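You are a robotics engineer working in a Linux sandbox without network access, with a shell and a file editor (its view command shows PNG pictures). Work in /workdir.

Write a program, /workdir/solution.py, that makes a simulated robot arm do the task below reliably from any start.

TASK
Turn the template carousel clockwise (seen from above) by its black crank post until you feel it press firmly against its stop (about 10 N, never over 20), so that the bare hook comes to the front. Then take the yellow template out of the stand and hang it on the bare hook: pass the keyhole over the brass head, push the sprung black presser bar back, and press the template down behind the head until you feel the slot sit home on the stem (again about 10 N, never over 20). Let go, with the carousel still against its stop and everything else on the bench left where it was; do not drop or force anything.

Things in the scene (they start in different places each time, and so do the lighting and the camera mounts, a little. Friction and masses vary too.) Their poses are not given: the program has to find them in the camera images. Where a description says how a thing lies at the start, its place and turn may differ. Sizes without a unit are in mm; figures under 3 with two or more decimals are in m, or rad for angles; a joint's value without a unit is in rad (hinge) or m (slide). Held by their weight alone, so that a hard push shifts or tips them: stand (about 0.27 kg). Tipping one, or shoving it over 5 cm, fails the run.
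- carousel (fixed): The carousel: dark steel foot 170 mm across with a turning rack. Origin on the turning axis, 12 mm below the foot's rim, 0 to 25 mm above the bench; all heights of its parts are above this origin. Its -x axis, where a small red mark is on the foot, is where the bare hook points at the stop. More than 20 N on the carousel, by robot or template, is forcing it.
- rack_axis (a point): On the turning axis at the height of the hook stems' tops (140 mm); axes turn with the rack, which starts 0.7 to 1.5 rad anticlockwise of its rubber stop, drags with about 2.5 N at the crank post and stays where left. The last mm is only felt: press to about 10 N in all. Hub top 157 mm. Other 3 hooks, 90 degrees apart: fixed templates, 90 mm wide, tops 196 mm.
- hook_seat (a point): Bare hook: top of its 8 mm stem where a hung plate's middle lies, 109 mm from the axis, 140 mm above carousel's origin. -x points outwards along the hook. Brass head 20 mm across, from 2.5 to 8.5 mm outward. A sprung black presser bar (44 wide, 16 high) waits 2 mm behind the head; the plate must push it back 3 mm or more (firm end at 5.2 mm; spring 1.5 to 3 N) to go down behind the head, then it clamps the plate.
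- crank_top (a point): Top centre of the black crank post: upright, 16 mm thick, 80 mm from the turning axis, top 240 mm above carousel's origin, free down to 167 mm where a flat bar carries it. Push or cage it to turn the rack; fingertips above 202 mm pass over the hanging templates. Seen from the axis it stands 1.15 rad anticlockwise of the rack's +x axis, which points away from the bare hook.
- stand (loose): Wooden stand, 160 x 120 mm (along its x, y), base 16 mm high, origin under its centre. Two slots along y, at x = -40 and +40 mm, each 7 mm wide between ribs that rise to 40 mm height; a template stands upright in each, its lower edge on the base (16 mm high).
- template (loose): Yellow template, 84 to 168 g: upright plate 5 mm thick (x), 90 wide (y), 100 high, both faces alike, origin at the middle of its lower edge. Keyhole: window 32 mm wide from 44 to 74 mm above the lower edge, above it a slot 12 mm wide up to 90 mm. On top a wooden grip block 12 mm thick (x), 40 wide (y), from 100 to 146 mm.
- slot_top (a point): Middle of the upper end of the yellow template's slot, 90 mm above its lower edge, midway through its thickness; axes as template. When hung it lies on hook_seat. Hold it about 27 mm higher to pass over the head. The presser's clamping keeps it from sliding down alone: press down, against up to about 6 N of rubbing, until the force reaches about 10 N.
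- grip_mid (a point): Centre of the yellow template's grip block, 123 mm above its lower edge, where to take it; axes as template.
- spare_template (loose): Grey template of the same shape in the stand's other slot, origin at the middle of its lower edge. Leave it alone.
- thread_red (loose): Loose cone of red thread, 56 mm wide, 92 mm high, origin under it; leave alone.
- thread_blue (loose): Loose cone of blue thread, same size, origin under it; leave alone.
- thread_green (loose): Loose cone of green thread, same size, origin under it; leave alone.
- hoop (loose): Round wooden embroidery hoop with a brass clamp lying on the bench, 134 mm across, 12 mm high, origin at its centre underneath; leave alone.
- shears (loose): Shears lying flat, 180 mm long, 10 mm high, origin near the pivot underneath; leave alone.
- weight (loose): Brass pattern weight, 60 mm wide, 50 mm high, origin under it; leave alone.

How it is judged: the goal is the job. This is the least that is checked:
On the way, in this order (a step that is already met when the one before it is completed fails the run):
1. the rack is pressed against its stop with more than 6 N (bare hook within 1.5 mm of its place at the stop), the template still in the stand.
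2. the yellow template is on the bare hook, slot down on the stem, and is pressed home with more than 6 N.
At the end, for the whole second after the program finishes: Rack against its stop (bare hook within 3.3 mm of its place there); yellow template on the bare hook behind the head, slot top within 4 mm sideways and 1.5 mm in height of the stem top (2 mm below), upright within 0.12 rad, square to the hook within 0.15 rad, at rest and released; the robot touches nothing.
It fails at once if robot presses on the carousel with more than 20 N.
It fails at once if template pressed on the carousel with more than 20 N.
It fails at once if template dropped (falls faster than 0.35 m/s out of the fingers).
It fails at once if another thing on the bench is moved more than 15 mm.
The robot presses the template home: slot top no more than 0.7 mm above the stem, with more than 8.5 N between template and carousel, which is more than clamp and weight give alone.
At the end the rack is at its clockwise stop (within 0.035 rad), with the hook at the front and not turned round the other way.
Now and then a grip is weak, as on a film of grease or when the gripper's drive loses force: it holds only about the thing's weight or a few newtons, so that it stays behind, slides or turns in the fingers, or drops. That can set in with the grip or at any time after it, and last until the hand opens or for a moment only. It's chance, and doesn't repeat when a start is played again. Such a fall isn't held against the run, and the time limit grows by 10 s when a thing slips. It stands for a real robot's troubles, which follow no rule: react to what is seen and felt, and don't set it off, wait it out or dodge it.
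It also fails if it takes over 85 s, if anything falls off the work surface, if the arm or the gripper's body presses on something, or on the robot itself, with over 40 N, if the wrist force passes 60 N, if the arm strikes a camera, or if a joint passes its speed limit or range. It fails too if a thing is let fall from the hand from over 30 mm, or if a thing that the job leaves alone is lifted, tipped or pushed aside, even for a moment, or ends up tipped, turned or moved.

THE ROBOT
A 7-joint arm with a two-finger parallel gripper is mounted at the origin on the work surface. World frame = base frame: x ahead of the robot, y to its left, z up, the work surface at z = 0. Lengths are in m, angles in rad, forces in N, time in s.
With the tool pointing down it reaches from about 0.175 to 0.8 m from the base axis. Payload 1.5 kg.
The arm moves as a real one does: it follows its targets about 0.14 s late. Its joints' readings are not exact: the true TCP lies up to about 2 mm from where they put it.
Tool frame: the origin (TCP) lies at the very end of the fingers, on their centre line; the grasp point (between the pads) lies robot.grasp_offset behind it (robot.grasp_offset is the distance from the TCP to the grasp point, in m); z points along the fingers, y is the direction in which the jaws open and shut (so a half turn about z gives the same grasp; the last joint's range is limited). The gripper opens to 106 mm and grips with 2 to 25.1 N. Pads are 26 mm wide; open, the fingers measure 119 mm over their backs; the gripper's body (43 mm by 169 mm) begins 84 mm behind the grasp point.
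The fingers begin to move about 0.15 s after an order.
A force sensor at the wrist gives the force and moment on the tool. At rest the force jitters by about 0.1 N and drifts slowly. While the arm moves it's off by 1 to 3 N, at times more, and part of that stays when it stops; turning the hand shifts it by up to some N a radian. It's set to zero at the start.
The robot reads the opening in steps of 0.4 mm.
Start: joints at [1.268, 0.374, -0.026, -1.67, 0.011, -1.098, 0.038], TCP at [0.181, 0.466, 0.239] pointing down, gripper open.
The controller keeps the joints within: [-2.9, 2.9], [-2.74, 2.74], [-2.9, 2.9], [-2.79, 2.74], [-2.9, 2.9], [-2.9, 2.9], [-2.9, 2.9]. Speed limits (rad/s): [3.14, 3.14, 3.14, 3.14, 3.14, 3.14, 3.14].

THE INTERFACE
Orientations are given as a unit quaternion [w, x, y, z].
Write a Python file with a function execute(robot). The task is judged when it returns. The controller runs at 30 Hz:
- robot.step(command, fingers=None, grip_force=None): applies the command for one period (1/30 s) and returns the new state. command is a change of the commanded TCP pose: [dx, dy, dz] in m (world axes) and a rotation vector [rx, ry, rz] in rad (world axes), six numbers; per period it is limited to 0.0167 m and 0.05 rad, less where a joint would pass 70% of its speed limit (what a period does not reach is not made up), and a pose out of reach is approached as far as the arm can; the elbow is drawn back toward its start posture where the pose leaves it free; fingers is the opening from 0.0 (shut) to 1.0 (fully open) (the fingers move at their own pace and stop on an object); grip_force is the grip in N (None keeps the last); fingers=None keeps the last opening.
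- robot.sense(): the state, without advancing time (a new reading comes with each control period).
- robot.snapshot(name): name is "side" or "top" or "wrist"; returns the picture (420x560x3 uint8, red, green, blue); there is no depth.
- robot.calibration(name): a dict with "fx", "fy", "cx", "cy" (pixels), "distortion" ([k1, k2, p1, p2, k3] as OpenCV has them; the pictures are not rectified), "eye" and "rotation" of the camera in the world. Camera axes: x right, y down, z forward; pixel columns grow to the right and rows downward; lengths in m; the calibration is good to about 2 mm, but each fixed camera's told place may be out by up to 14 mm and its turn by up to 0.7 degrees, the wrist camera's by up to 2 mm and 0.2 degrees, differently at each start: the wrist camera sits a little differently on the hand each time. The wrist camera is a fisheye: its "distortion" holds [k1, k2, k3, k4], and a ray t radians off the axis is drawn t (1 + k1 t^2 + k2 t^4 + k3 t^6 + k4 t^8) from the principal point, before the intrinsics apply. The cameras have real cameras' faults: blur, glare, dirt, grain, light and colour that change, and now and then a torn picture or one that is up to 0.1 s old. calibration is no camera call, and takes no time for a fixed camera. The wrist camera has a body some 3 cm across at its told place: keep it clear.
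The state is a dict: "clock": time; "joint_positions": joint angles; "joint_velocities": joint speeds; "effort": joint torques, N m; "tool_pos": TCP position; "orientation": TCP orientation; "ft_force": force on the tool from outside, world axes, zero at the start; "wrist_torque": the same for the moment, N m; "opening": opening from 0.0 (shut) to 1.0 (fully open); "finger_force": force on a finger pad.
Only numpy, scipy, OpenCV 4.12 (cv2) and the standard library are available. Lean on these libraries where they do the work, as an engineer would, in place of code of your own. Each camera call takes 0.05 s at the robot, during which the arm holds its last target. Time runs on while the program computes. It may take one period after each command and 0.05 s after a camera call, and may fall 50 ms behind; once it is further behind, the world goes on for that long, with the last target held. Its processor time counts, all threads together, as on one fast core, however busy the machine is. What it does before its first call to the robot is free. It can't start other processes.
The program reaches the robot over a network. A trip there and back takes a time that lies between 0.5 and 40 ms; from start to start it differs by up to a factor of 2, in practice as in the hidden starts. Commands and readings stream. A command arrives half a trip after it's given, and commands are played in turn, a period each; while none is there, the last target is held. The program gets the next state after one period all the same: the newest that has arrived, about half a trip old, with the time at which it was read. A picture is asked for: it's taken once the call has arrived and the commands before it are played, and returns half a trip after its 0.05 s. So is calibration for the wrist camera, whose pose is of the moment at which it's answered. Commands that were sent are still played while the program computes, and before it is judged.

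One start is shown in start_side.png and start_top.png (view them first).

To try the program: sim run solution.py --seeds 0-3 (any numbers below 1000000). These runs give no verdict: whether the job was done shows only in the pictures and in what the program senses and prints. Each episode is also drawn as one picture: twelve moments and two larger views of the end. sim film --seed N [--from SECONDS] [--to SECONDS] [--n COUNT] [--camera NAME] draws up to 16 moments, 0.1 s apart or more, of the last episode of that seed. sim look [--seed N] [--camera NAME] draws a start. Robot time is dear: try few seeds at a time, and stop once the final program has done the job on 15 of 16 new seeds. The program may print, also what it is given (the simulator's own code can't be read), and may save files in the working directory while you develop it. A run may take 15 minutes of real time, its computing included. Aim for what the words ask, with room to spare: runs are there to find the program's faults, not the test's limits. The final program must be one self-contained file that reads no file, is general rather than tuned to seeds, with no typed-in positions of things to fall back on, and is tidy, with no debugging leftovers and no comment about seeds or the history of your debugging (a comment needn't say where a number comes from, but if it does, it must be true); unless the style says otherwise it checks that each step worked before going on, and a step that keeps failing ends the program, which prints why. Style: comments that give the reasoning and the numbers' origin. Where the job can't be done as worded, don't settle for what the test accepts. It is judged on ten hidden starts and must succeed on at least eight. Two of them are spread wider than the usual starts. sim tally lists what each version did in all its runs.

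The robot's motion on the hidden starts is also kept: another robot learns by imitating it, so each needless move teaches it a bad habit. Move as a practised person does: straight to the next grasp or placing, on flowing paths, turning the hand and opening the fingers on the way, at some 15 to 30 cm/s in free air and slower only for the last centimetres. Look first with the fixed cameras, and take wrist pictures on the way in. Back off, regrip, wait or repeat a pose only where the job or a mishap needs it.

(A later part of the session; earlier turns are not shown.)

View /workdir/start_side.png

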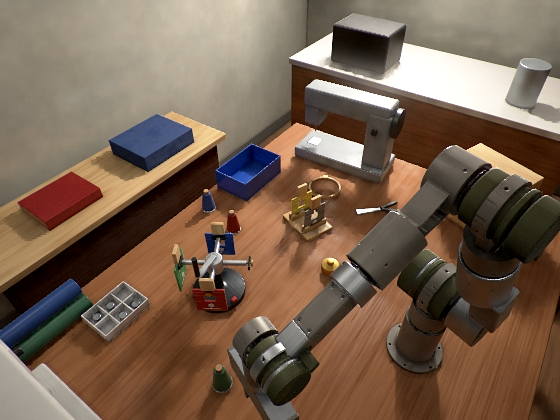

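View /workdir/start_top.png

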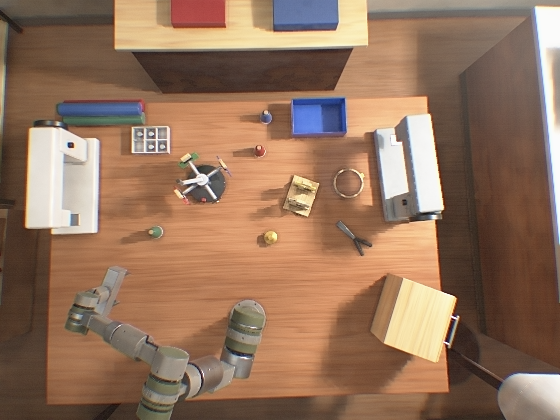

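View /workdir/pics/film_4_0.png

```bash
cd /workdir; cat > sh.py <<'E'
import sys,pickle,numpy as np,cv2
from dev import tile
st,pics,cal=pickle.load(open(f'd/r_{sys.argv[1]}.pkl','rb'))
if sys.argv[2]=='p':
    idx=[int(a) for a in sys.argv[3:]] or range(2,len(pics)); L=[]
    for i in idx:
        im=pics[i][1][...,::-1].copy()
        if len(sys.argv)>3: im=cv2.resize(im[130:390,160:440],None,fx=3,fy=3,interpolation=cv2.INTER_CUBIC)
        cv2.putText(im,f"{i} t={pics[i][3]['clock']:.1f}",(5,20),0,.7,(0,255,0),2); L.append(im)
    tile(L,min(len(L),3 if len(sys.argv)>3 else 4),'d/v.png')
else:
    C=np.array((0.181, 0.466, 0.239))+np.cumsum([c[:3] for c,f,s in st],0)
    for k,(c,f,s) in enumerate(st):
        if float(sys.argv[2])<=s['clock']<=float(sys.argv[3]) and k%int(sys.argv[4])==0: print(f"{s['clock']:.2f}",(C[k]*1e3).round(1),((s['tool_pos']-C[k])*1e3).round(1),s['ft_force'].round(1),s['wrist_torque'].round(2),round(s['opening']*106,1),round(s['finger_force'],1))
E
python3 sh.py 3658 3.9 9.8 3; echo; python3 sh.py 3658 12.8 15 3;echo; python3 sh.py 3658 18 26 3; echo; python3 sh.py 757e 13 24 6; python3 sh.py 757e p; cp d/v.png d/v1.png;  python3 sh.py 3658 p 6 7 8 10 12 13
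```

View /workdir/d/v.png

View /workdir/d/v1.png

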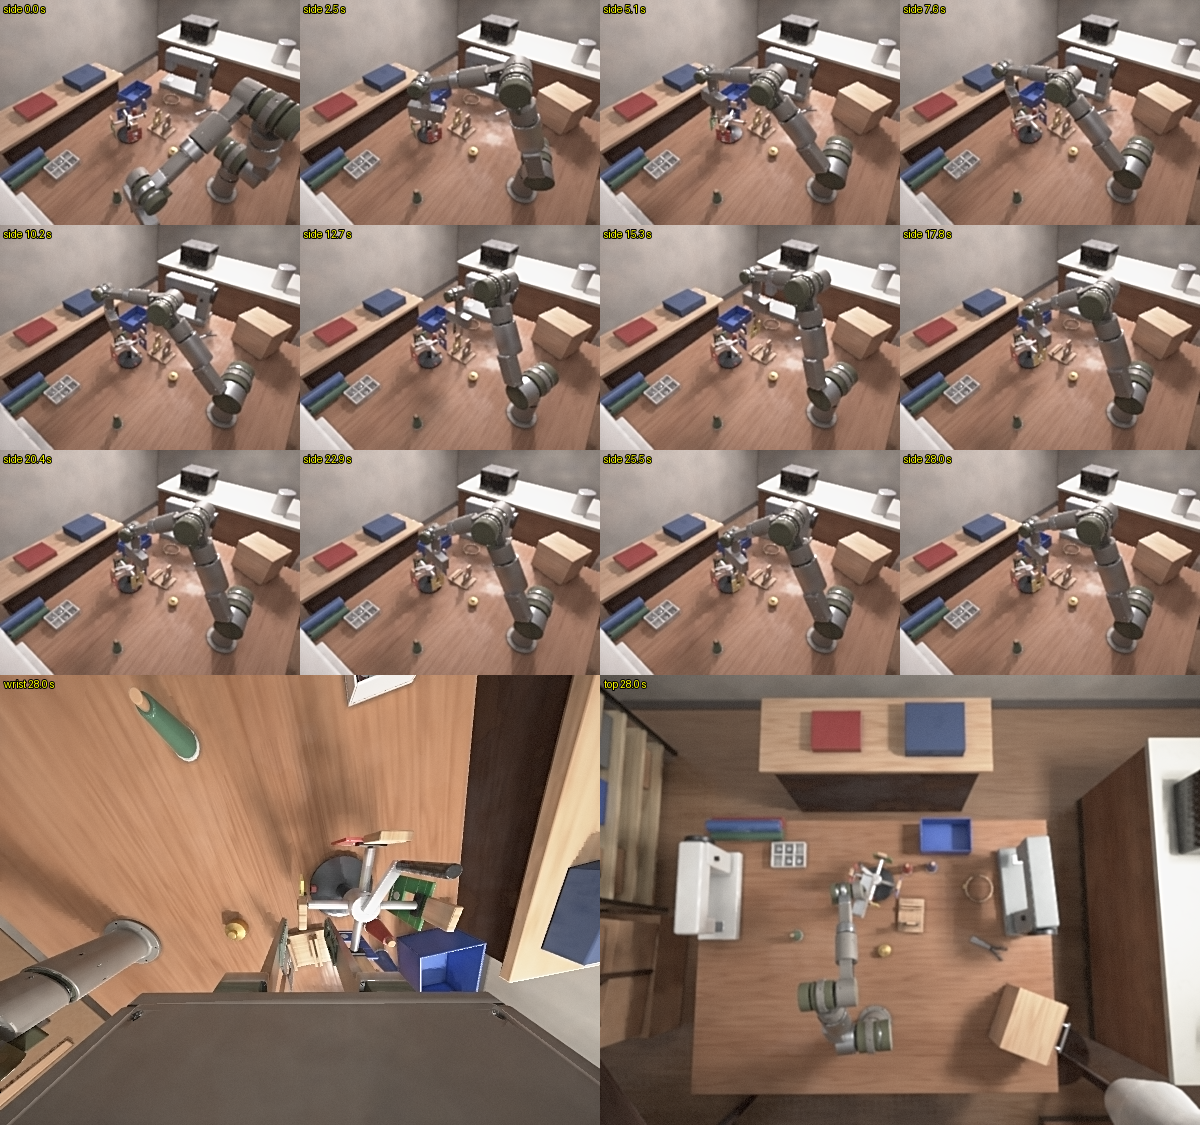

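```text
3.99 [611.9  56.9 222.3] [-1.8 -0.4  8.7] [-4.4 -0.6 -0.6] [-0.05  0.16 -0.01] 46.1 0.0
4.09 [615.   59.5 215.6] [-2.8 -2.5 11.2] [-3.9 -1.5  0.7] [-0.05  0.13  0.  ] 46.1 0.0
4.19 [619.9  63.5 215. ] [-6.8 -5.3  3.8] [-4.1 -2.1 -0.3] [-0.05  0.16 -0.  ] 46.1 0.0
4.29 [623.8  65.8 214.9] [-7.8 -5.  -0.9] [-4.7 -1.4 -0.6] [-0.06  0.15  0.  ] 46.1 0.0
4.39 [628.4  67.7 214.9] [-7.6 -3.1 -0.9] [-6.4 -3.   0.7] [-0.25  0.33  0.02] 46.1 0.1
4.49 [634.7  69.7 214.9] [-11.9  -4.8  -1.1] [-8.1 -2.   1.3] [-0.3   0.89 -0.04] 46.1 2.0
4.59 [642.5  71.5 214.9] [-13.6  -3.8  -1. ] [-6.4 -1.8  0.4] [-0.23  0.73 -0.01] 46.1 1.6
4.69 [651.4  72.5 214.9] [-15.5  -2.7  -1. ] [-7.5 -2.6  2.1] [-0.2   0.77 -0.01] 46.1 1.7
4.79 [660.9  72.6 214.9] [-16.8  -1.   -1. ] [-6.9 -1.4  1.9] [-0.16  0.8  -0.01] 46.1 1.8
4.89 [670.6  71.4 214.9] [-17.2   1.1  -0.9] [-5.7 -1.   3.2] [-0.11  0.79 -0.01] 46.1 1.7
4.99 [680.1  69.2 214.9] [-16.9   3.1  -0.9] [-4.2 -0.4  3.6] [-0.06  0.79  0.01] 46.1 1.7
5.09 [688.7  66.1 214.9] [-15.9   4.9  -1.1] [-5.3  0.1  1.8] [-0.04  0.72  0.  ] 46.1 1.6
5.19 [696.2  62.4 214.9] [-14.6   6.3  -1.5] [-4.6 -2.   2. ] [-0.13  0.69  0.02] 46.1 1.5
5.29 [702.2  58.6 214.9] [-12.7   7.2  -1.9] [-3.2 -0.9  2. ] [-0.05  0.66  0.01] 46.1 1.5
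5.39 [706.7  55.4 214.9] [-10.3   7.2  -2.2] [-3.6  0.7  1.6] [-0.02  0.61  0.02] 46.1 1.4
5.49 [709.5  53.1 214.9] [-7.7  6.3 -2.4] [-2.7 -0.4  2.8] [0.04 0.58 0.02] 46.1 1.3
5.59 [710.5  52.3 214.9] [-4.8  4.5 -2.4] [-2.8  0.9  2.3] [0.12 0.5  0.01] 46.1 1.3
5.69 [710.5  52.3 214.9] [-2.7  2.9 -2.4] [-1.7  0.5  2.3] [ 0.13  0.48 -0.  ] 46.1 1.2
5.79 [710.5  52.3 214.9] [-1.8  2.3 -2.4] [-1.8  0.3  2.4] [ 0.17  0.5  -0.  ] 46.1 1.3
5.89 [711.1  51.9 214.9] [-1.9  2.4 -2.3] [-1.8  0.7  0.2] [0.17 0.42 0.  ] 46.1 1.2
5.99 [711.8  51.4 214.9] [-1.9  2.5 -2.3] [-1.4  1.6 -1.4] [ 0.2   0.41 -0.02] 46.1 1.3
6.09 [712.5  51.  214.9] [-1.8  2.5 -2.3] [-1.1  1.8 -2.2] [ 0.31  0.33 -0.02] 46.1 1.3
6.19 [713.2  50.6 214.9] [-1.7  2.6 -2.2] [-1.2  2.  -2.4] [ 0.39  0.27 -0.04] 46.1 1.3
6.29 [713.8  50.1 214.9] [-1.7  2.5 -1.9] [-1.4  2.  -2.5] [ 0.46  0.26 -0.05] 46.1 1.4
6.39 [714.5  49.7 214.9] [-1.4  2.  -1.2] [-0.9  2.3 -2.2] [ 0.47  0.24 -0.04] 46.1 1.4
6.49 [715.2  49.2 214.9] [-1.2  1.5 -0.6] [-1.   2.6 -2.3] [ 0.49  0.23 -0.04] 46.1 1.3
6.59 [715.8  48.8 214.9] [-1.1  1.4 -0.4] [-0.9  2.8 -2.1] [ 0.52  0.22 -0.05] 46.1 1.3
6.69 [716.5  48.3 214.9] [-1.1  1.3 -0.2] [-0.5  2.9 -1.6] [ 0.52  0.23 -0.04] 46.1 1.3
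6.79 [717.1  47.8 214.9] [-1.1  1.1 -0. ] [-0.8  2.7 -1.8] [ 0.52  0.23 -0.04] 46.1 1.3
6.89 [717.7  47.3 214.9] [-1.1  1.   0.2] [-0.7  2.5 -1.2] [ 0.51  0.22 -0.05] 46.1 1.3
6.99 [718.4  46.9 214.9] [-1.1  0.8  0.4] [-0.6  2.7 -1.6] [ 0.51  0.24 -0.04] 46.1 1.3
7.09 [719.   46.4 214.9] [-1.   0.8  0.5] [-1.1  2.9 -1.1] [ 0.52  0.23 -0.04] 46.1 1.3
7.19 [719.6  45.9 214.9] [-0.9  0.9  0.5] [-0.6  2.8 -0.1] [ 0.54  0.24 -0.06] 46.1 1.3
7.29 [720.3  45.4 214.9] [-0.8  0.9  0.4] [-0.8  3.  -0.1] [ 0.54  0.23 -0.05] 46.1 1.3
7.39 [720.9  44.9 214.9] [-0.8  1.   0.5] [-0.6  2.9  1.2] [ 0.56  0.24 -0.06] 46.1 1.3
7.49 [721.5  44.3 214.9] [-0.8  1.   0.4] [-0.5  2.8  1.2] [ 0.56  0.24 -0.04] 46.1 1.2
7.59 [722.1  43.8 214.9] [-1.   0.7  0.1] [-0.5  2.7  1.2] [ 0.54  0.26 -0.05] 46.1 1.3
7.69 [722.7  43.3 214.9] [-1.   0.6 -0.1] [-0.4  2.9  1.4] [ 0.52  0.25 -0.04] 46.1 1.2
7.79 [723.3  42.7 214.9] [-1.6  1.1 -0.2] [-1.4  3.2  1.9] [ 0.61  0.46 -0.05] 46.1 1.7
7.89 [723.9  42.2 214.9] [-2.1  1.6 -0.2] [-2.6  3.5  3. ] [ 0.7   0.72 -0.04] 46.1 2.4
7.99 [724.4  41.7 214.9] [-2.6  2.1 -0.3] [-4.1  3.7  3.6] [ 0.77  0.95 -0.03] 46.1 3.0
8.09 [724.6  41.5 214.9] [-2.9  2.4 -0.3] [-4.8  4.5  4.2] [ 0.86  1.12 -0.03] 46.1 3.5
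8.19 [724.9  41.2 214.9] [-3.2  2.7 -0.3] [-5.3  4.6  4.6] [ 0.89  1.21 -0.03] 46.1 3.8
8.29 [725.2  40.9 214.9] [-3.5  3.  -0.3] [-5.8  4.7  4.4] [ 0.92  1.31 -0.03] 46.1 4.0
8.39 [725.5  40.7 214.9] [-3.8  3.2 -0.4] [-6.4  4.6  4.9] [ 0.96  1.41 -0.03] 46.1 4.3
8.49 [725.8  40.4 214.9] [-4.   3.4 -0.4] [-6.6  4.9  4.9] [ 0.99  1.48 -0.02] 46.1 4.5
8.59 [726.   40.2 214.9] [-4.2  3.6 -0.4] [-7.2  5.2  5.2] [ 1.03  1.55 -0.03] 46.1 4.7
8.69 [726.1  40.1 214.9] [-4.4  3.8 -0.4] [-7.6  5.3  5.5] [ 1.05  1.62 -0.03] 46.1 4.9
8.79 [726.3  39.9 214.9] [-4.5  4.  -0.4] [-7.7  5.4  5.6] [ 1.08  1.69 -0.03] 46.1 5.1
8.89 [726.3  39.9 214.9] [-4.6  4.  -0.4] [-8.3  5.5  6.1] [ 1.11  1.75 -0.03] 46.1 5.2
8.99 [726.3  39.9 214.9] [-4.6  4.  -0.4] [-8.6  5.6  6.5] [ 1.11  1.83 -0.02] 46.1 5.4
9.09 [726.3  39.9 214.9] [-4.6  4.  -0.4] [-9.1  5.7  6.9] [ 1.13  1.9  -0.02] 46.1 5.6
9.19 [725.2  41.  214.9] [-3.4  3.  -0.5] [-9.5  5.4  7.2] [ 1.14  1.99 -0.01] 46.1 5.7
9.29 [721.4  44.6 214.9] [ 0.4 -0.7 -0.4] [-7.9  5.2  6.9] [ 1.09  1.77 -0.02] 46.1 5.2
9.39 [719.   46.7 214.9] [ 2.7 -2.9 -0.3] [-4.5  3.4  4.9] [ 0.69  0.99 -0.02] 46.1 2.9
9.49 [719.   46.7 214.9] [ 2.6 -2.9 -0.2] [-0.3  1.   0.9] [ 0.22  0.13 -0.02] 46.1 0.6
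9.59 [719.   46.7 214.9] [ 1.3 -4.2 -1.1] [ 1.  -0.3  0.1] [-0.01 -0.   -0.  ] 46.1 0.0
9.69 [719.   46.7 214.9] [ 0.6 -3.7 -1. ] [ 0.9 -0.2 -0. ] [-0.03 -0.02  0.  ] 46.1 0.0

12.83 [ 546.4 -174.5  131.4] [-0.6  0.5 15.2] [-2.3  0.2  0.4] [-0.01  0.05 -0.  ] 46.1 0.0
12.93 [ 546.4 -174.5  129.3] [-0.9  0.6  5.8] [-1.4 -0.1 -0.6] [-0.    0.05  0.01] 46.1 0.0
13.03 [ 546.4 -174.5  129.3] [-0.9  0.5  0.4] [-1.4  0.  -0.2] [0.   0.06 0.  ] 46.1 0.0
13.13 [ 546.4 -174.5  129.3] [-0.1  0.1  0.1] [-1.5  0.2  0.4] [-0.01  0.04 -0.  ] 40.0 0.0
13.23 [ 546.4 -174.5  129.3] [-0.1  0.1  0. ] [-1.4  0.2 -0.1] [-0.01  0.05 -0.  ] 20.2 0.0
13.33 [ 546.4 -174.5  129.3] [-0.   0.1  0. ] [-1.5  0.1  0.4] [ 0.02  0.03 -0.  ] 11.9 25.0
13.43 [ 546.4 -174.5  129.3] [-0.   0.1 -0. ] [-1.6  0.2  1.5] [ 0.02  0.01 -0.01] 11.9 25.0
13.53 [ 546.4 -174.5  129.3] [-0.   0.1 -0. ] [-1.2  0.2  2.2] [ 0.03 -0.01 -0.01] 11.9 25.0
13.63 [ 546.4 -174.5  129.3] [-0.   0.1 -0. ] [-1.3  0.3  3.4] [ 0.04 -0.02 -0.01] 11.9 25.0
13.73 [ 546.4 -174.5  129.3] [-0.1  0.1 -0. ] [-1.1  0.4  4.4] [ 0.06 -0.03 -0.02] 11.9 25.0
13.92 [ 546.4 -174.5  129.9] [ 0.   0.1 -0.6] [-1.8  0.5  5.2] [ 0.09  0.06 -0.02] 11.9 25.0
14.02 [ 546.4 -174.5  137.3] [-0.   0.1 -8. ] [-1.3  0.2  4.2] [ 0.03 -0.06 -0.02] 11.9 25.0
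14.12 [ 546.4 -174.5  152.1] [ -1.7   1.  -21.9] [ 0.  -0.2 -2.8] [-0.03 -0.26  0.01] 11.9 25.0
14.22 [ 546.4 -174.5  172.1] [ -3.    1.3 -30.5] [-1.2  0.  -2.5] [0.   0.09 0.01] 11.9 25.0
14.32 [ 546.4 -174.5  195.4] [ -2.    0.3 -35.2] [-1.8  0.1 -1.4] [-0.03  0.03  0.01] 11.9 25.0
14.49 [ 546.4 -174.5  220.1] [ -1.1   0.4 -21.2] [-1.7  0.8 -0.1] [0.01 0.08 0.  ] 11.9 25.0
14.59 [ 546.4 -174.5  244. ] [ -1.2   0.5 -32.1] [-0.9  0.4 -2.9] [-0.02  0.02  0.01] 11.9 25.0
14.69 [ 546.4 -174.5  265.4] [ -2.6   1.2 -35.5] [-1.6 -0.1 -2.1] [-0.01  0.06 -0.01] 11.9 25.0
14.79 [ 546.4 -174.5  282.1] [ -1.2   0.8 -29.2] [-1.4 -0.1 -0.6] [-0.    0.03  0.  ] 11.9 25.0
14.89 [ 546.4 -174.   292.2] [ -1.2   0.4 -20.5] [-2.  -0.7 -1.7] [-0.    0.04  0.01] 11.9 25.0
14.99 [ 545.6 -166.2  294.3] [-0.4 -7.4 -9. ] [-1.8 -0.2 -1. ] [-0.02  0.05  0.  ] 11.9 25.0

18.06 [533.5  29.6 194.1] [-0.3 -0.1 -0.7] [-0.4  0.1 -1.9] [ 0.02  0.01 -0.  ] 11.9 25.0
18.16 [533.5  29.6 194.1] [-0.3  0.  -0.5] [-0.5  0.1 -1.6] [0.02 0.01 0.  ] 11.9 25.0
18.26 [535.1  29.1 194.1] [-1.8  0.6 -0.4] [-0.5  0.  -1.6] [0.02 0.02 0.01] 11.9 25.0
18.36 [538.8  28.  194.1] [-4.8  1.6 -0.3] [-0.7  0.  -1.2] [0.01 0.04 0.01] 11.9 25.0
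18.46 [543.   26.8 194.1] [-6.2  2.7 -0.4] [-0.8  0.3 -1.7] [0.05 0.03 0.  ] 11.9 25.0
18.56 [546.2  25.8 194.1] [-5.6  1.8 -0.5] [-1.4  0.  -1. ] [-0.01  0.02 -0.  ] 11.9 25.0
18.66 [547.1  25.6 194.1] [-2.9  1.  -0.7] [-0.1  0.2 -2.3] [0.02 0.   0.  ] 11.9 25.0
18.76 [547.5  25.4 194.1] [-1.5  0.5 -0.8] [-0.6  0.2 -1.6] [0.01 0.01 0.01] 11.9 25.0
18.86 [548.   25.3 194.1] [-1.2  0.5 -0.6] [-0.5  0.6 -1.7] [0.01 0.01 0.  ] 11.9 25.0
18.96 [548.5  25.1 194.1] [-1.1  0.5 -0.5] [-0.4  0.1 -1.7] [ 0.01  0.01 -0.  ] 11.9 25.0
19.06 [549.   25.  194.1] [-1.1  0.6 -0.5] [-0.6 -0.1 -1.6] [ 0.01  0.01 -0.  ] 11.9 25.0
19.16 [549.5  24.8 194.1] [-1.   0.6 -0.5] [-0.7  0.1 -1.7] [0.01 0.01 0.  ] 11.9 25.0
19.26 [549.9  24.7 194.1] [-1.   0.6 -0.5] [-0.8  0.3 -1.8] [ 0.01  0.01 -0.  ] 11.9 25.0
19.36 [550.4  24.6 194.1] [-1.3  0.7 -0.6] [-1.3  0.2 -2.2] [ 0.04  0.13 -0.01] 11.9 25.0
19.46 [550.9  24.4 194.1] [-1.7  0.9 -0.7] [-1.6  0.5 -1.4] [ 0.08  0.26 -0.02] 11.9 25.0
19.56 [551.4  24.3 194.1] [-2.   1.  -0.8] [-1.9  0.5 -1.3] [ 0.13  0.41 -0.04] 11.9 25.0
19.66 [551.9  24.1 194.1] [-1.8  0.9 -0.8] [-2.3  1.1 -1.4] [ 0.16  0.44 -0.05] 11.9 25.0
19.76 [552.3  24.  194.1] [-1.8  0.9 -0.8] [-2.3  0.9 -1.7] [ 0.18  0.49 -0.05] 11.9 25.0
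19.86 [552.8  23.8 194.1] [-1.7  0.8 -0.8] [-2.5  0.7 -1.6] [ 0.2   0.52 -0.06] 11.9 25.0
19.96 [553.3  23.7 194.1] [-1.6  0.8 -0.8] [-2.6  0.9 -1.5] [ 0.21  0.57 -0.07] 11.9 25.0
20.06 [553.7  23.6 194.1] [-1.6  0.8 -0.8] [-2.5  0.9 -1.9] [ 0.23  0.6  -0.07] 11.9 25.0
20.16 [554.2  23.4 194.1] [-1.5  0.8 -0.8] [-2.7  1.1 -2. ] [ 0.26  0.64 -0.07] 11.9 25.0
20.26 [554.6  23.3 194.1] [-1.4  0.7 -0.8] [-2.9  1.3 -2.1] [ 0.29  0.66 -0.07] 11.9 25.0
20.36 [555.   23.2 194.1] [-1.4  0.8 -0.8] [-3.3  1.4 -2.4] [ 0.32  0.7  -0.08] 11.9 25.0
20.46 [555.4  23.1 194.1] [-1.3  0.7 -0.7] [-3.2  1.4 -2.4] [ 0.34  0.73 -0.08] 11.9 25.0
20.56 [555.8  23.  194.1] [-1.4  0.7 -0.7] [-3.4  1.5 -2.1] [ 0.39  0.8  -0.09] 11.9 25.0
20.66 [556.1  22.9 194.1] [-1.7  0.8 -0.7] [-4.1  1.7 -2. ] [ 0.43  0.96 -0.11] 11.9 25.0
20.76 [556.4  22.8 194.1] [-1.9  0.9 -0.7] [-4.5  2.  -1.5] [ 0.49  1.13 -0.13] 11.9 25.0
20.86 [556.6  22.7 194.1] [-2.   0.9 -0.7] [-5.3  2.2 -0.7] [ 0.55  1.3  -0.14] 11.9 25.1
20.96 [556.6  22.7 194.1] [-1.9  0.9 -0.8] [-5.5  2.4 -0.8] [ 0.57  1.33 -0.15] 11.9 25.1
21.06 [556.6  22.7 194.1] [-1.9  0.8 -0.8] [-5.7  2.2 -0.8] [ 0.57  1.36 -0.15] 11.9 25.1
21.24 [556.3  22.8 194.1] [-1.6  0.8 -0.8] [-5.8  2.5 -0.9] [ 0.6   1.36 -0.14] 11.9 25.1
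21.34 [555.8  22.9 194.1] [-1.1  0.6 -0.8] [-5.7  2.5 -0.9] [ 0.62  1.36 -0.15] 11.9 25.1
21.44 [555.7  23.  193.7] [-1.   0.4 -0.5] [-5.8  2.8 -0.7] [ 0.64  1.35 -0.15] 11.9 25.1
21.54 [555.7  23.  192.6] [-1.   0.2  0.6] [-5.9  2.7 -0.9] [ 0.64  1.37 -0.14] 11.9 25.1
21.64 [555.7  23.  191.6] [-1.   0.1  1.4] [-6.   2.9 -1. ] [ 0.62  1.42 -0.15] 11.9 25.1
21.74 [555.7  23.  190.5] [-1.1 -0.2  1.8] [-6.2  2.5 -0.7] [ 0.58  1.45 -0.15] 11.9 25.1
21.84 [555.7  23.  189.4] [-1.2 -0.5  1.7] [-5.7  2.5 -0.7] [ 0.53  1.45 -0.15] 11.9 25.1
21.94 [555.7  23.  188.3] [-1.3 -0.8  1.6] [-6.   2.3 -0.7] [ 0.48  1.44 -0.15] 11.9 25.1
22.04 [555.7  23.  187.3] [-1.3 -0.9  1.6] [-6.3  2.  -0.8] [ 0.45  1.45 -0.14] 11.9 25.1
22.14 [555.7  23.  186.2] [-1.4 -1.   1.6] [-5.9  2.1 -0.9] [ 0.45  1.46 -0.15] 11.9 25.1
22.24 [555.7  23.  185.1] [-1.4 -1.   1.6] [-6.5  2.  -0.9] [ 0.44  1.46 -0.15] 11.9 25.1
22.34 [555.7  23.  184.1] [-1.4 -1.1  1.6] [-6.   2.2 -1. ] [ 0.44  1.47 -0.15] 11.9 25.1
22.44 [555.7  23.  183. ] [-1.4 -1.1  1.6] [-6.3  2.2 -1. ] [ 0.44  1.46 -0.15] 11.9 25.1
22.54 [555.7  23.  181.9] [-1.4 -1.1  1.6] [-6.3  1.8 -0.9] [ 0.43  1.47 -0.15] 11.9 25.0
22.64 [555.7  23.  180.9] [-1.4 -1.1  1.6] [-6.8  1.8 -0.7] [ 0.44  1.48 -0.15] 11.9 25.0
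22.74 [555.7  23.  179.8] [-1.5 -1.1  1.7] [-6.6  1.8 -0.1] [ 0.43  1.49 -0.15] 11.9 25.0
22.84 [555.7  23.  178.8] [-1.5 -1.2  1.7] [-6.3  2.2 -0.5] [ 0.43  1.5  -0.15] 11.9 25.0
22.94 [555.7  23.  177.8] [-1.5 -1.2  1.7] [-6.8  2.3 -0.1] [ 0.42  1.5  -0.15] 11.9 25.0
23.04 [555.7  23.  176.8] [-1.5 -1.2  1.6] [-6.6  1.8 -0.2] [ 0.41  1.5  -0.15] 11.9 25.0
23.14 [555.7  23.  175.8] [-1.5 -1.2  1.6] [-6.8  2.2 -0.4] [ 0.42  1.5  -0.15] 11.9 25.0
23.24 [555.7  23.  174.7] [-1.5 -1.3  1.6] [-7.   1.8 -0.3] [ 0.42  1.5  -0.14] 11.9 25.0
23.34 [555.7  23.  173.7] [-1.5 -1.3  1.6] [-6.5  2.  -0.4] [ 0.42  1.5  -0.14] 11.9 25.0
23.44 [555.7  23.  172.7] [-1.5 -1.3  1.6] [-7.   2.3 -0.5] [ 0.42  1.5  -0.14] 11.9 25.0
23.54 [555.7  23.  171.6] [-1.5 -1.3  1.6] [-6.7  2.2 -0.2] [ 0.4   1.49 -0.14] 11.9 25.0
23.64 [555.7  23.  170.6] [-1.5 -1.2  1.6] [-6.9  1.9 -0.5] [ 0.4   1.5  -0.15] 11.9 25.0
23.74 [555.7  23.  169.6] [-1.5 -1.2  1.6] [-6.8  1.9 -0.4] [ 0.41  1.49 -0.15] 11.9 25.0
23.84 [555.7  23.  168.6] [-1.5 -1.2  1.6] [-6.6  1.9 -0.2] [ 0.41  1.49 -0.15] 11.9 25.0
23.94 [555.7  23.  167.6] [-1.5 -1.2  1.5] [-6.2  2.  -0.2] [ 0.41  1.48 -0.15] 11.9 25.0
24.04 [555.7  23.  166.6] [-1.5 -1.2  1.6] [-7.1  2.2 -0.7] [ 0.4   1.48 -0.15] 11.9 25.0
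24.14 [555.7  23.  165.5] [-1.5 -1.2  1.6] [-6.8  1.9 -0.4] [ 0.42  1.48 -0.15] 11.9 25.0
24.24 [555.7  23.  164.5] [-1.5 -1.2  1.6] [-6.3  1.8 -0.4] [ 0.41  1.47 -0.15] 11.9 25.0
24.34 [555.7  23.  163.5] [-1.5 -1.2  1.5] [-6.9  1.5 -0.2] [ 0.4   1.46 -0.16] 11.9 25.0
24.44 [555.7  23.  162.4] [-1.5 -1.2  1.6] [-7.4  2.   1.7] [ 0.43  1.55 -0.15] 11.9 25.0
24.54 [555.7  23.  161.6] [-1.5 -1.2  2.4] [-8.2  2.4  4.6] [ 0.48  1.78 -0.16] 11.9 25.0
24.64 [555.7  23.  161.1] [-1.5 -1.2  2.8] [-9.1  2.7  7.1] [ 0.53  1.97 -0.17] 11.9 25.0
24.74 [555.7  23.  161. ] [-1.5 -1.2  2.9] [-9.8  2.6  9.2] [ 0.56  2.1  -0.18] 11.9 25.0
24.84 [555.7  23.  161. ] [-1.5 -1.2  2.9] [-9.7  3.1 10.3] [ 0.57  2.16 -0.18] 11.9 25.0
24.94 [555.7  23.  161. ] [-1.5 -1.2  2.9] [-9.9  3.   9.9] [ 0.57  2.18 -0.18] 11.9 25.1
25.12 [555.7  23.  161. ] [-1.5 -1.2  2.8] [-10.1   2.8  10.2] [ 0.56  2.18 -0.18] 11.9 25.1
25.23 [555.7  23.  161. ] [-1.5 -1.2  2.9] [-10.    2.9  10.1] [ 0.56  2.18 -0.19] 11.9 25.1
25.32 [555.7  23.  161. ] [ 4.4 -2.   2.7] [-0.8  0.   0.5] [ 0.03 -0.01  0.  ] 18.0 0.0
25.43 [555.7  23.  161. ] [ 3.5 -2.2  1.5] [-1.3 -0.  -0.9] [-0.01  0.08 -0.01] 37.8 0.0
25.52 [555.7  23.  161. ] [ 3.  -1.8  1.2] [-0.3 -0.2 -0.4] [0.01 0.04 0.01] 45.0 0.0
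25.62 [555.7  23.  161. ] [ 1.7 -1.4  0.4] [-0.6 -0.2 -0.1] [ 0.01  0.02 -0.01] 45.7 0.0
25.73 [555.7  23.  161.5] [ 0.9 -0.9 -0.4] [-0.8  0.1  0.3] [0.01 0.02 0.01] 46.1 0.0
25.82 [555.7  23.  168.5] [ 0.3 -0.7 -7.6] [-0.6 -0.  -0.2] [0.   0.01 0.01] 46.1 0.0
25.93 [555.7  23.  181.1] [ -2.3  -0.3 -18.5] [-0.9  0.  -1.1] [ 0.01  0.05 -0.  ] 46.1 0.0

13.17 [ 399.7 -163.7  128.7] [ 0.   0.  -0.1] [0.9 1.5 0.2] [-0.   -0.   -0.01] 28.8 0.0
13.37 [ 399.7 -163.7  128.7] [ 0.2  0.2 -0.2] [1.5 1.4 0.9] [ 0.01 -0.05 -0.01] 11.9 24.9
13.57 [ 399.7 -163.7  128.7] [ 0.2  0.2 -0.2] [1.2 1.3 1.9] [ 0.01 -0.05 -0.  ] 11.9 24.9
13.77 [ 399.7 -163.7  128.7] [ 0.2  0.2 -0.2] [1.3 1.6 3. ] [ 0.05 -0.06  0.  ] 11.9 24.9
14.05 [ 399.7 -163.7  145.8] [ -0.9   0.7 -17. ] [ 2.8  0.7 -1.9] [-0.01 -0.38 -0.04] 11.9 24.9
14.25 [ 399.7 -163.7  186.8] [ -2.4   1.  -34.9] [ 1.   0.4 -0.1] [-0.01 -0.02 -0.02] 11.9 24.9
14.54 [ 399.7 -163.7  235.6] [ -0.7  -0.  -28. ] [ 1.8  1.3 -1. ] [-0.06 -0.1  -0.02] 11.9 24.9
14.74 [ 399.7 -163.7  276.5] [ -2.5  -0.  -33.4] [ 1.   0.5 -0.6] [-0.03 -0.03 -0.02] 11.9 24.9
14.94 [ 400.6 -160.4  293.7] [ -3.1  -2.8 -14.1] [ 0.5  0.6 -1.3] [-0.01 -0.01 -0.01] 11.9 24.9
15.14 [ 407.2 -136.2  293.7] [ -7.5 -20.4  -2.1] [ 0.8  0.2 -1.1] [-0.07  0.02 -0.02] 11.9 24.9
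15.34 [418.7 -94.1 293.7] [ -9.3 -33.9  -0.4] [ 0.9  0.2 -2.3] [-0.02  0.   -0.01] 11.9 24.9
15.54 [433.3 -41.  293.7] [-11.6 -42.7  -0.3] [ 0.2  1.  -1.2] [-0.02  0.01 -0.02] 11.9 24.9
15.74 [449.1  16.6 293.7] [-13.6 -46.1  -0.4] [ 1.   2.5 -2.5] [-0.01 -0.01 -0.01] 11.9 24.9
15.94 [464.2  72.  293.7] [-13.1 -44.1  -0.5] [ 2.5  0.8 -1.2] [-0.   -0.01 -0.02] 11.9 24.9
16.14 [477.  118.5 293.7] [-11.3 -36.6  -0.8] [-0.1  1.5 -1.8] [ 0.02 -0.01 -0.02] 11.9 24.9
16.34 [485.4 149.4 291.6] [ -8.1 -23.6   0.9] [ 0.7  2.  -1. ] [ 0.03 -0.01 -0.02] 11.9 24.9
16.54 [487.9 158.4 267.3] [-2.5 -6.2 19.3] [ 0.5  1.5 -1. ] [ 0.04 -0.01 -0.02] 11.9 24.9
16.74 [487.9 158.4 231.2] [ 0.2  0.4 28.3] [ 1.3  2.7 -0.8] [-0.   -0.   -0.02] 11.9 24.9
16.94 [487.9 158.4 203.5] [ 0.1  0.5 20.9] [ 1.6  1.5 -0.3] [ 0.    0.   -0.02] 11.9 24.9
17.14 [487.9 158.4 199.1] [-0.3  0.   2.3] [ 1.   1.8 -2.2] [ 0.02  0.   -0.01] 11.9 24.9
17.34 [487.9 158.4 199.1] [0.2 0.2 0.2] [ 1.   1.4 -1.8] [ 0.   -0.   -0.02] 11.9 24.9
17.62 [490.7 160.2 201.3] [-3.5 -1.8 -2.8] [ 0.8  1.6 -1.2] [-0.    0.01 -0.02] 11.9 24.9
17.82 [493.5 161.9 203.4] [-2.  -0.4 -1.9] [ 1.4  2.  -1.3] [ 0.02 -0.02 -0.01] 11.9 24.9
18.02 [493.5 161.9 203.4] [-0.6  0.2 -0.8] [ 1.2  1.6 -1.4] [ 0.01  0.   -0.02] 11.9 24.9
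18.32 [493.4 162.1 204. ] [-0.2 -0.2 -1.1] [ 1.   1.6 -1.4] [ 0.01  0.01 -0.02] 11.9 24.9
18.52 [492.9 163.3 207.2] [-0.  -0.9 -3. ] [ 1.   1.6 -0.9] [ 0.01  0.   -0.02] 11.9 24.9
18.72 [492.9 163.3 207.2] [-0.5  0.8 -1. ] [ 1.2  1.5 -1.2] [ 0.04  0.01 -0.03] 11.9 24.9
18.92 [498.2 164.8 207.2] [-4.8 -1.2  0. ] [ 0.8  1.3 -1.2] [ 0.03  0.04 -0.02] 11.9 24.9
19.12 [505.6 166.8 207.2] [-5.9 -1.  -0.4] [ 0.7  1.5 -1.7] [ 0.04  0.02 -0.01] 11.9 24.9
19.32 [507.  167.2 207.2] [-4.6 -0.9 -1.8] [-2.4  0.5 -0.7] [-0.26  1.01 -0.09] 11.9 25.0
19.52 [507.3 167.3 207.2] [-4.4 -1.  -1.8] [-4.9  0.6 -0.3] [-0.2   1.64 -0.12] 11.9 25.1
19.80 [507.  167.2 207.2] [-3.9 -1.  -1.8] [-4.9  0.6 -0.4] [-0.2   1.64 -0.11] 11.9 25.1
20.00 [506.3 167.  206.9] [-3.4 -0.8 -1.4] [-4.5  1.  -1.6] [-0.18  1.51 -0.11] 11.9 25.1
20.20 [506.3 167.  204.5] [-3.3 -0.8  0.9] [-5.1  0.9  0.1] [-0.24  1.66 -0.11] 11.9 25.1
20.40 [506.3 167.  202.4] [-3.1 -1.4  1. ] [-5.2  0.  -0.3] [-0.37  1.64 -0.11] 11.9 25.1
20.60 [506.3 167.  200.3] [-3.1 -1.6  1. ] [-5.2  0.1 -0.1] [-0.4   1.61 -0.11] 11.9 25.1
20.80 [506.3 167.  198.3] [-2.9 -1.6  1. ] [-4.8 -0.3 -0.1] [-0.41  1.58 -0.11] 11.9 25.1
21.00 [506.3 167.  196. ] [1.6 0.1 2.2] [ 0.2  1.  -3.3] [-0.12  0.22 -0.04] 11.9 25.0
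21.20 [506.3 167.  193.7] [1.1 0.5 2.2] [ 1.1  2.  -1.7] [ 0.04  0.01 -0.02] 11.9 25.0
21.40 [506.3 167.  191.4] [0.2 0.4 1.7] [ 0.9  1.6 -1.2] [ 0.04  0.01 -0.02] 11.9 25.0
21.60 [506.3 167.  189.1] [-0.1  0.3  1.4] [ 0.7  1.4 -1.3] [ 0.04  0.01 -0.02] 11.9 25.0
21.80 [506.3 167.  186.9] [-0.2  0.2  1.3] [ 1.2  1.9 -0.8] [ 0.04  0.01 -0.02] 11.9 25.0
22.00 [506.3 167.  185. ] [ 0.7 -0.4  2.3] [0.6 1.  4.1] [-0.19  0.07 -0.03] 11.9 25.0
22.20 [506.3 167.  184. ] [ 1.9 -1.9  2.3] [ 1.5 -0.5  6.5] [-0.58 -0.13 -0.02] 11.9 25.0
22.40 [506.3 167.  183.2] [ 2.3 -3.   2.3] [ 1.6 -0.8  6.2] [-0.73 -0.21 -0.03] 11.9 25.0
22.60 [506.3 167.  182.5] [ 2.3 -3.1  2.7] [ 1.  -0.8  8.7] [-0.75 -0.06 -0.03] 11.9 25.0
22.80 [506.3 167.  182.5] [ 2.4 -3.1  2.7] [ 0.6 -0.8  9.9] [-0.77  0.02 -0.04] 11.9 25.0
23.09 [506.3 167.  182.5] [ 2.3 -3.1  2.6] [ 0.8 -1.  10.1] [-0.76  0.   -0.04] 11.9 25.0
23.29 [506.3 167.  182.5] [-0.7  0.4 -1.2] [ 0.6  2.5 -0.4] [ 0.1   0.06 -0.03] 22.3 0.0
23.49 [506.3 167.  182.5] [-0.9  0.7 -1.4] [ 1.2  1.4 -0.3] [ 0.05  0.01 -0.01] 45.4 0.0
23.69 [506.3 167.  184.5] [-0.9  0.4 -3.2] [ 1.3  1.9 -0. ] [ 0.03  0.   -0.02] 46.1 0.0
23.89 [506.3 167.  207.5] [ -1.5  -0.1 -20.6] [ 1.3  1.7 -0.6] [ 0.03  0.01 -0.02] 46.1 0.0
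```

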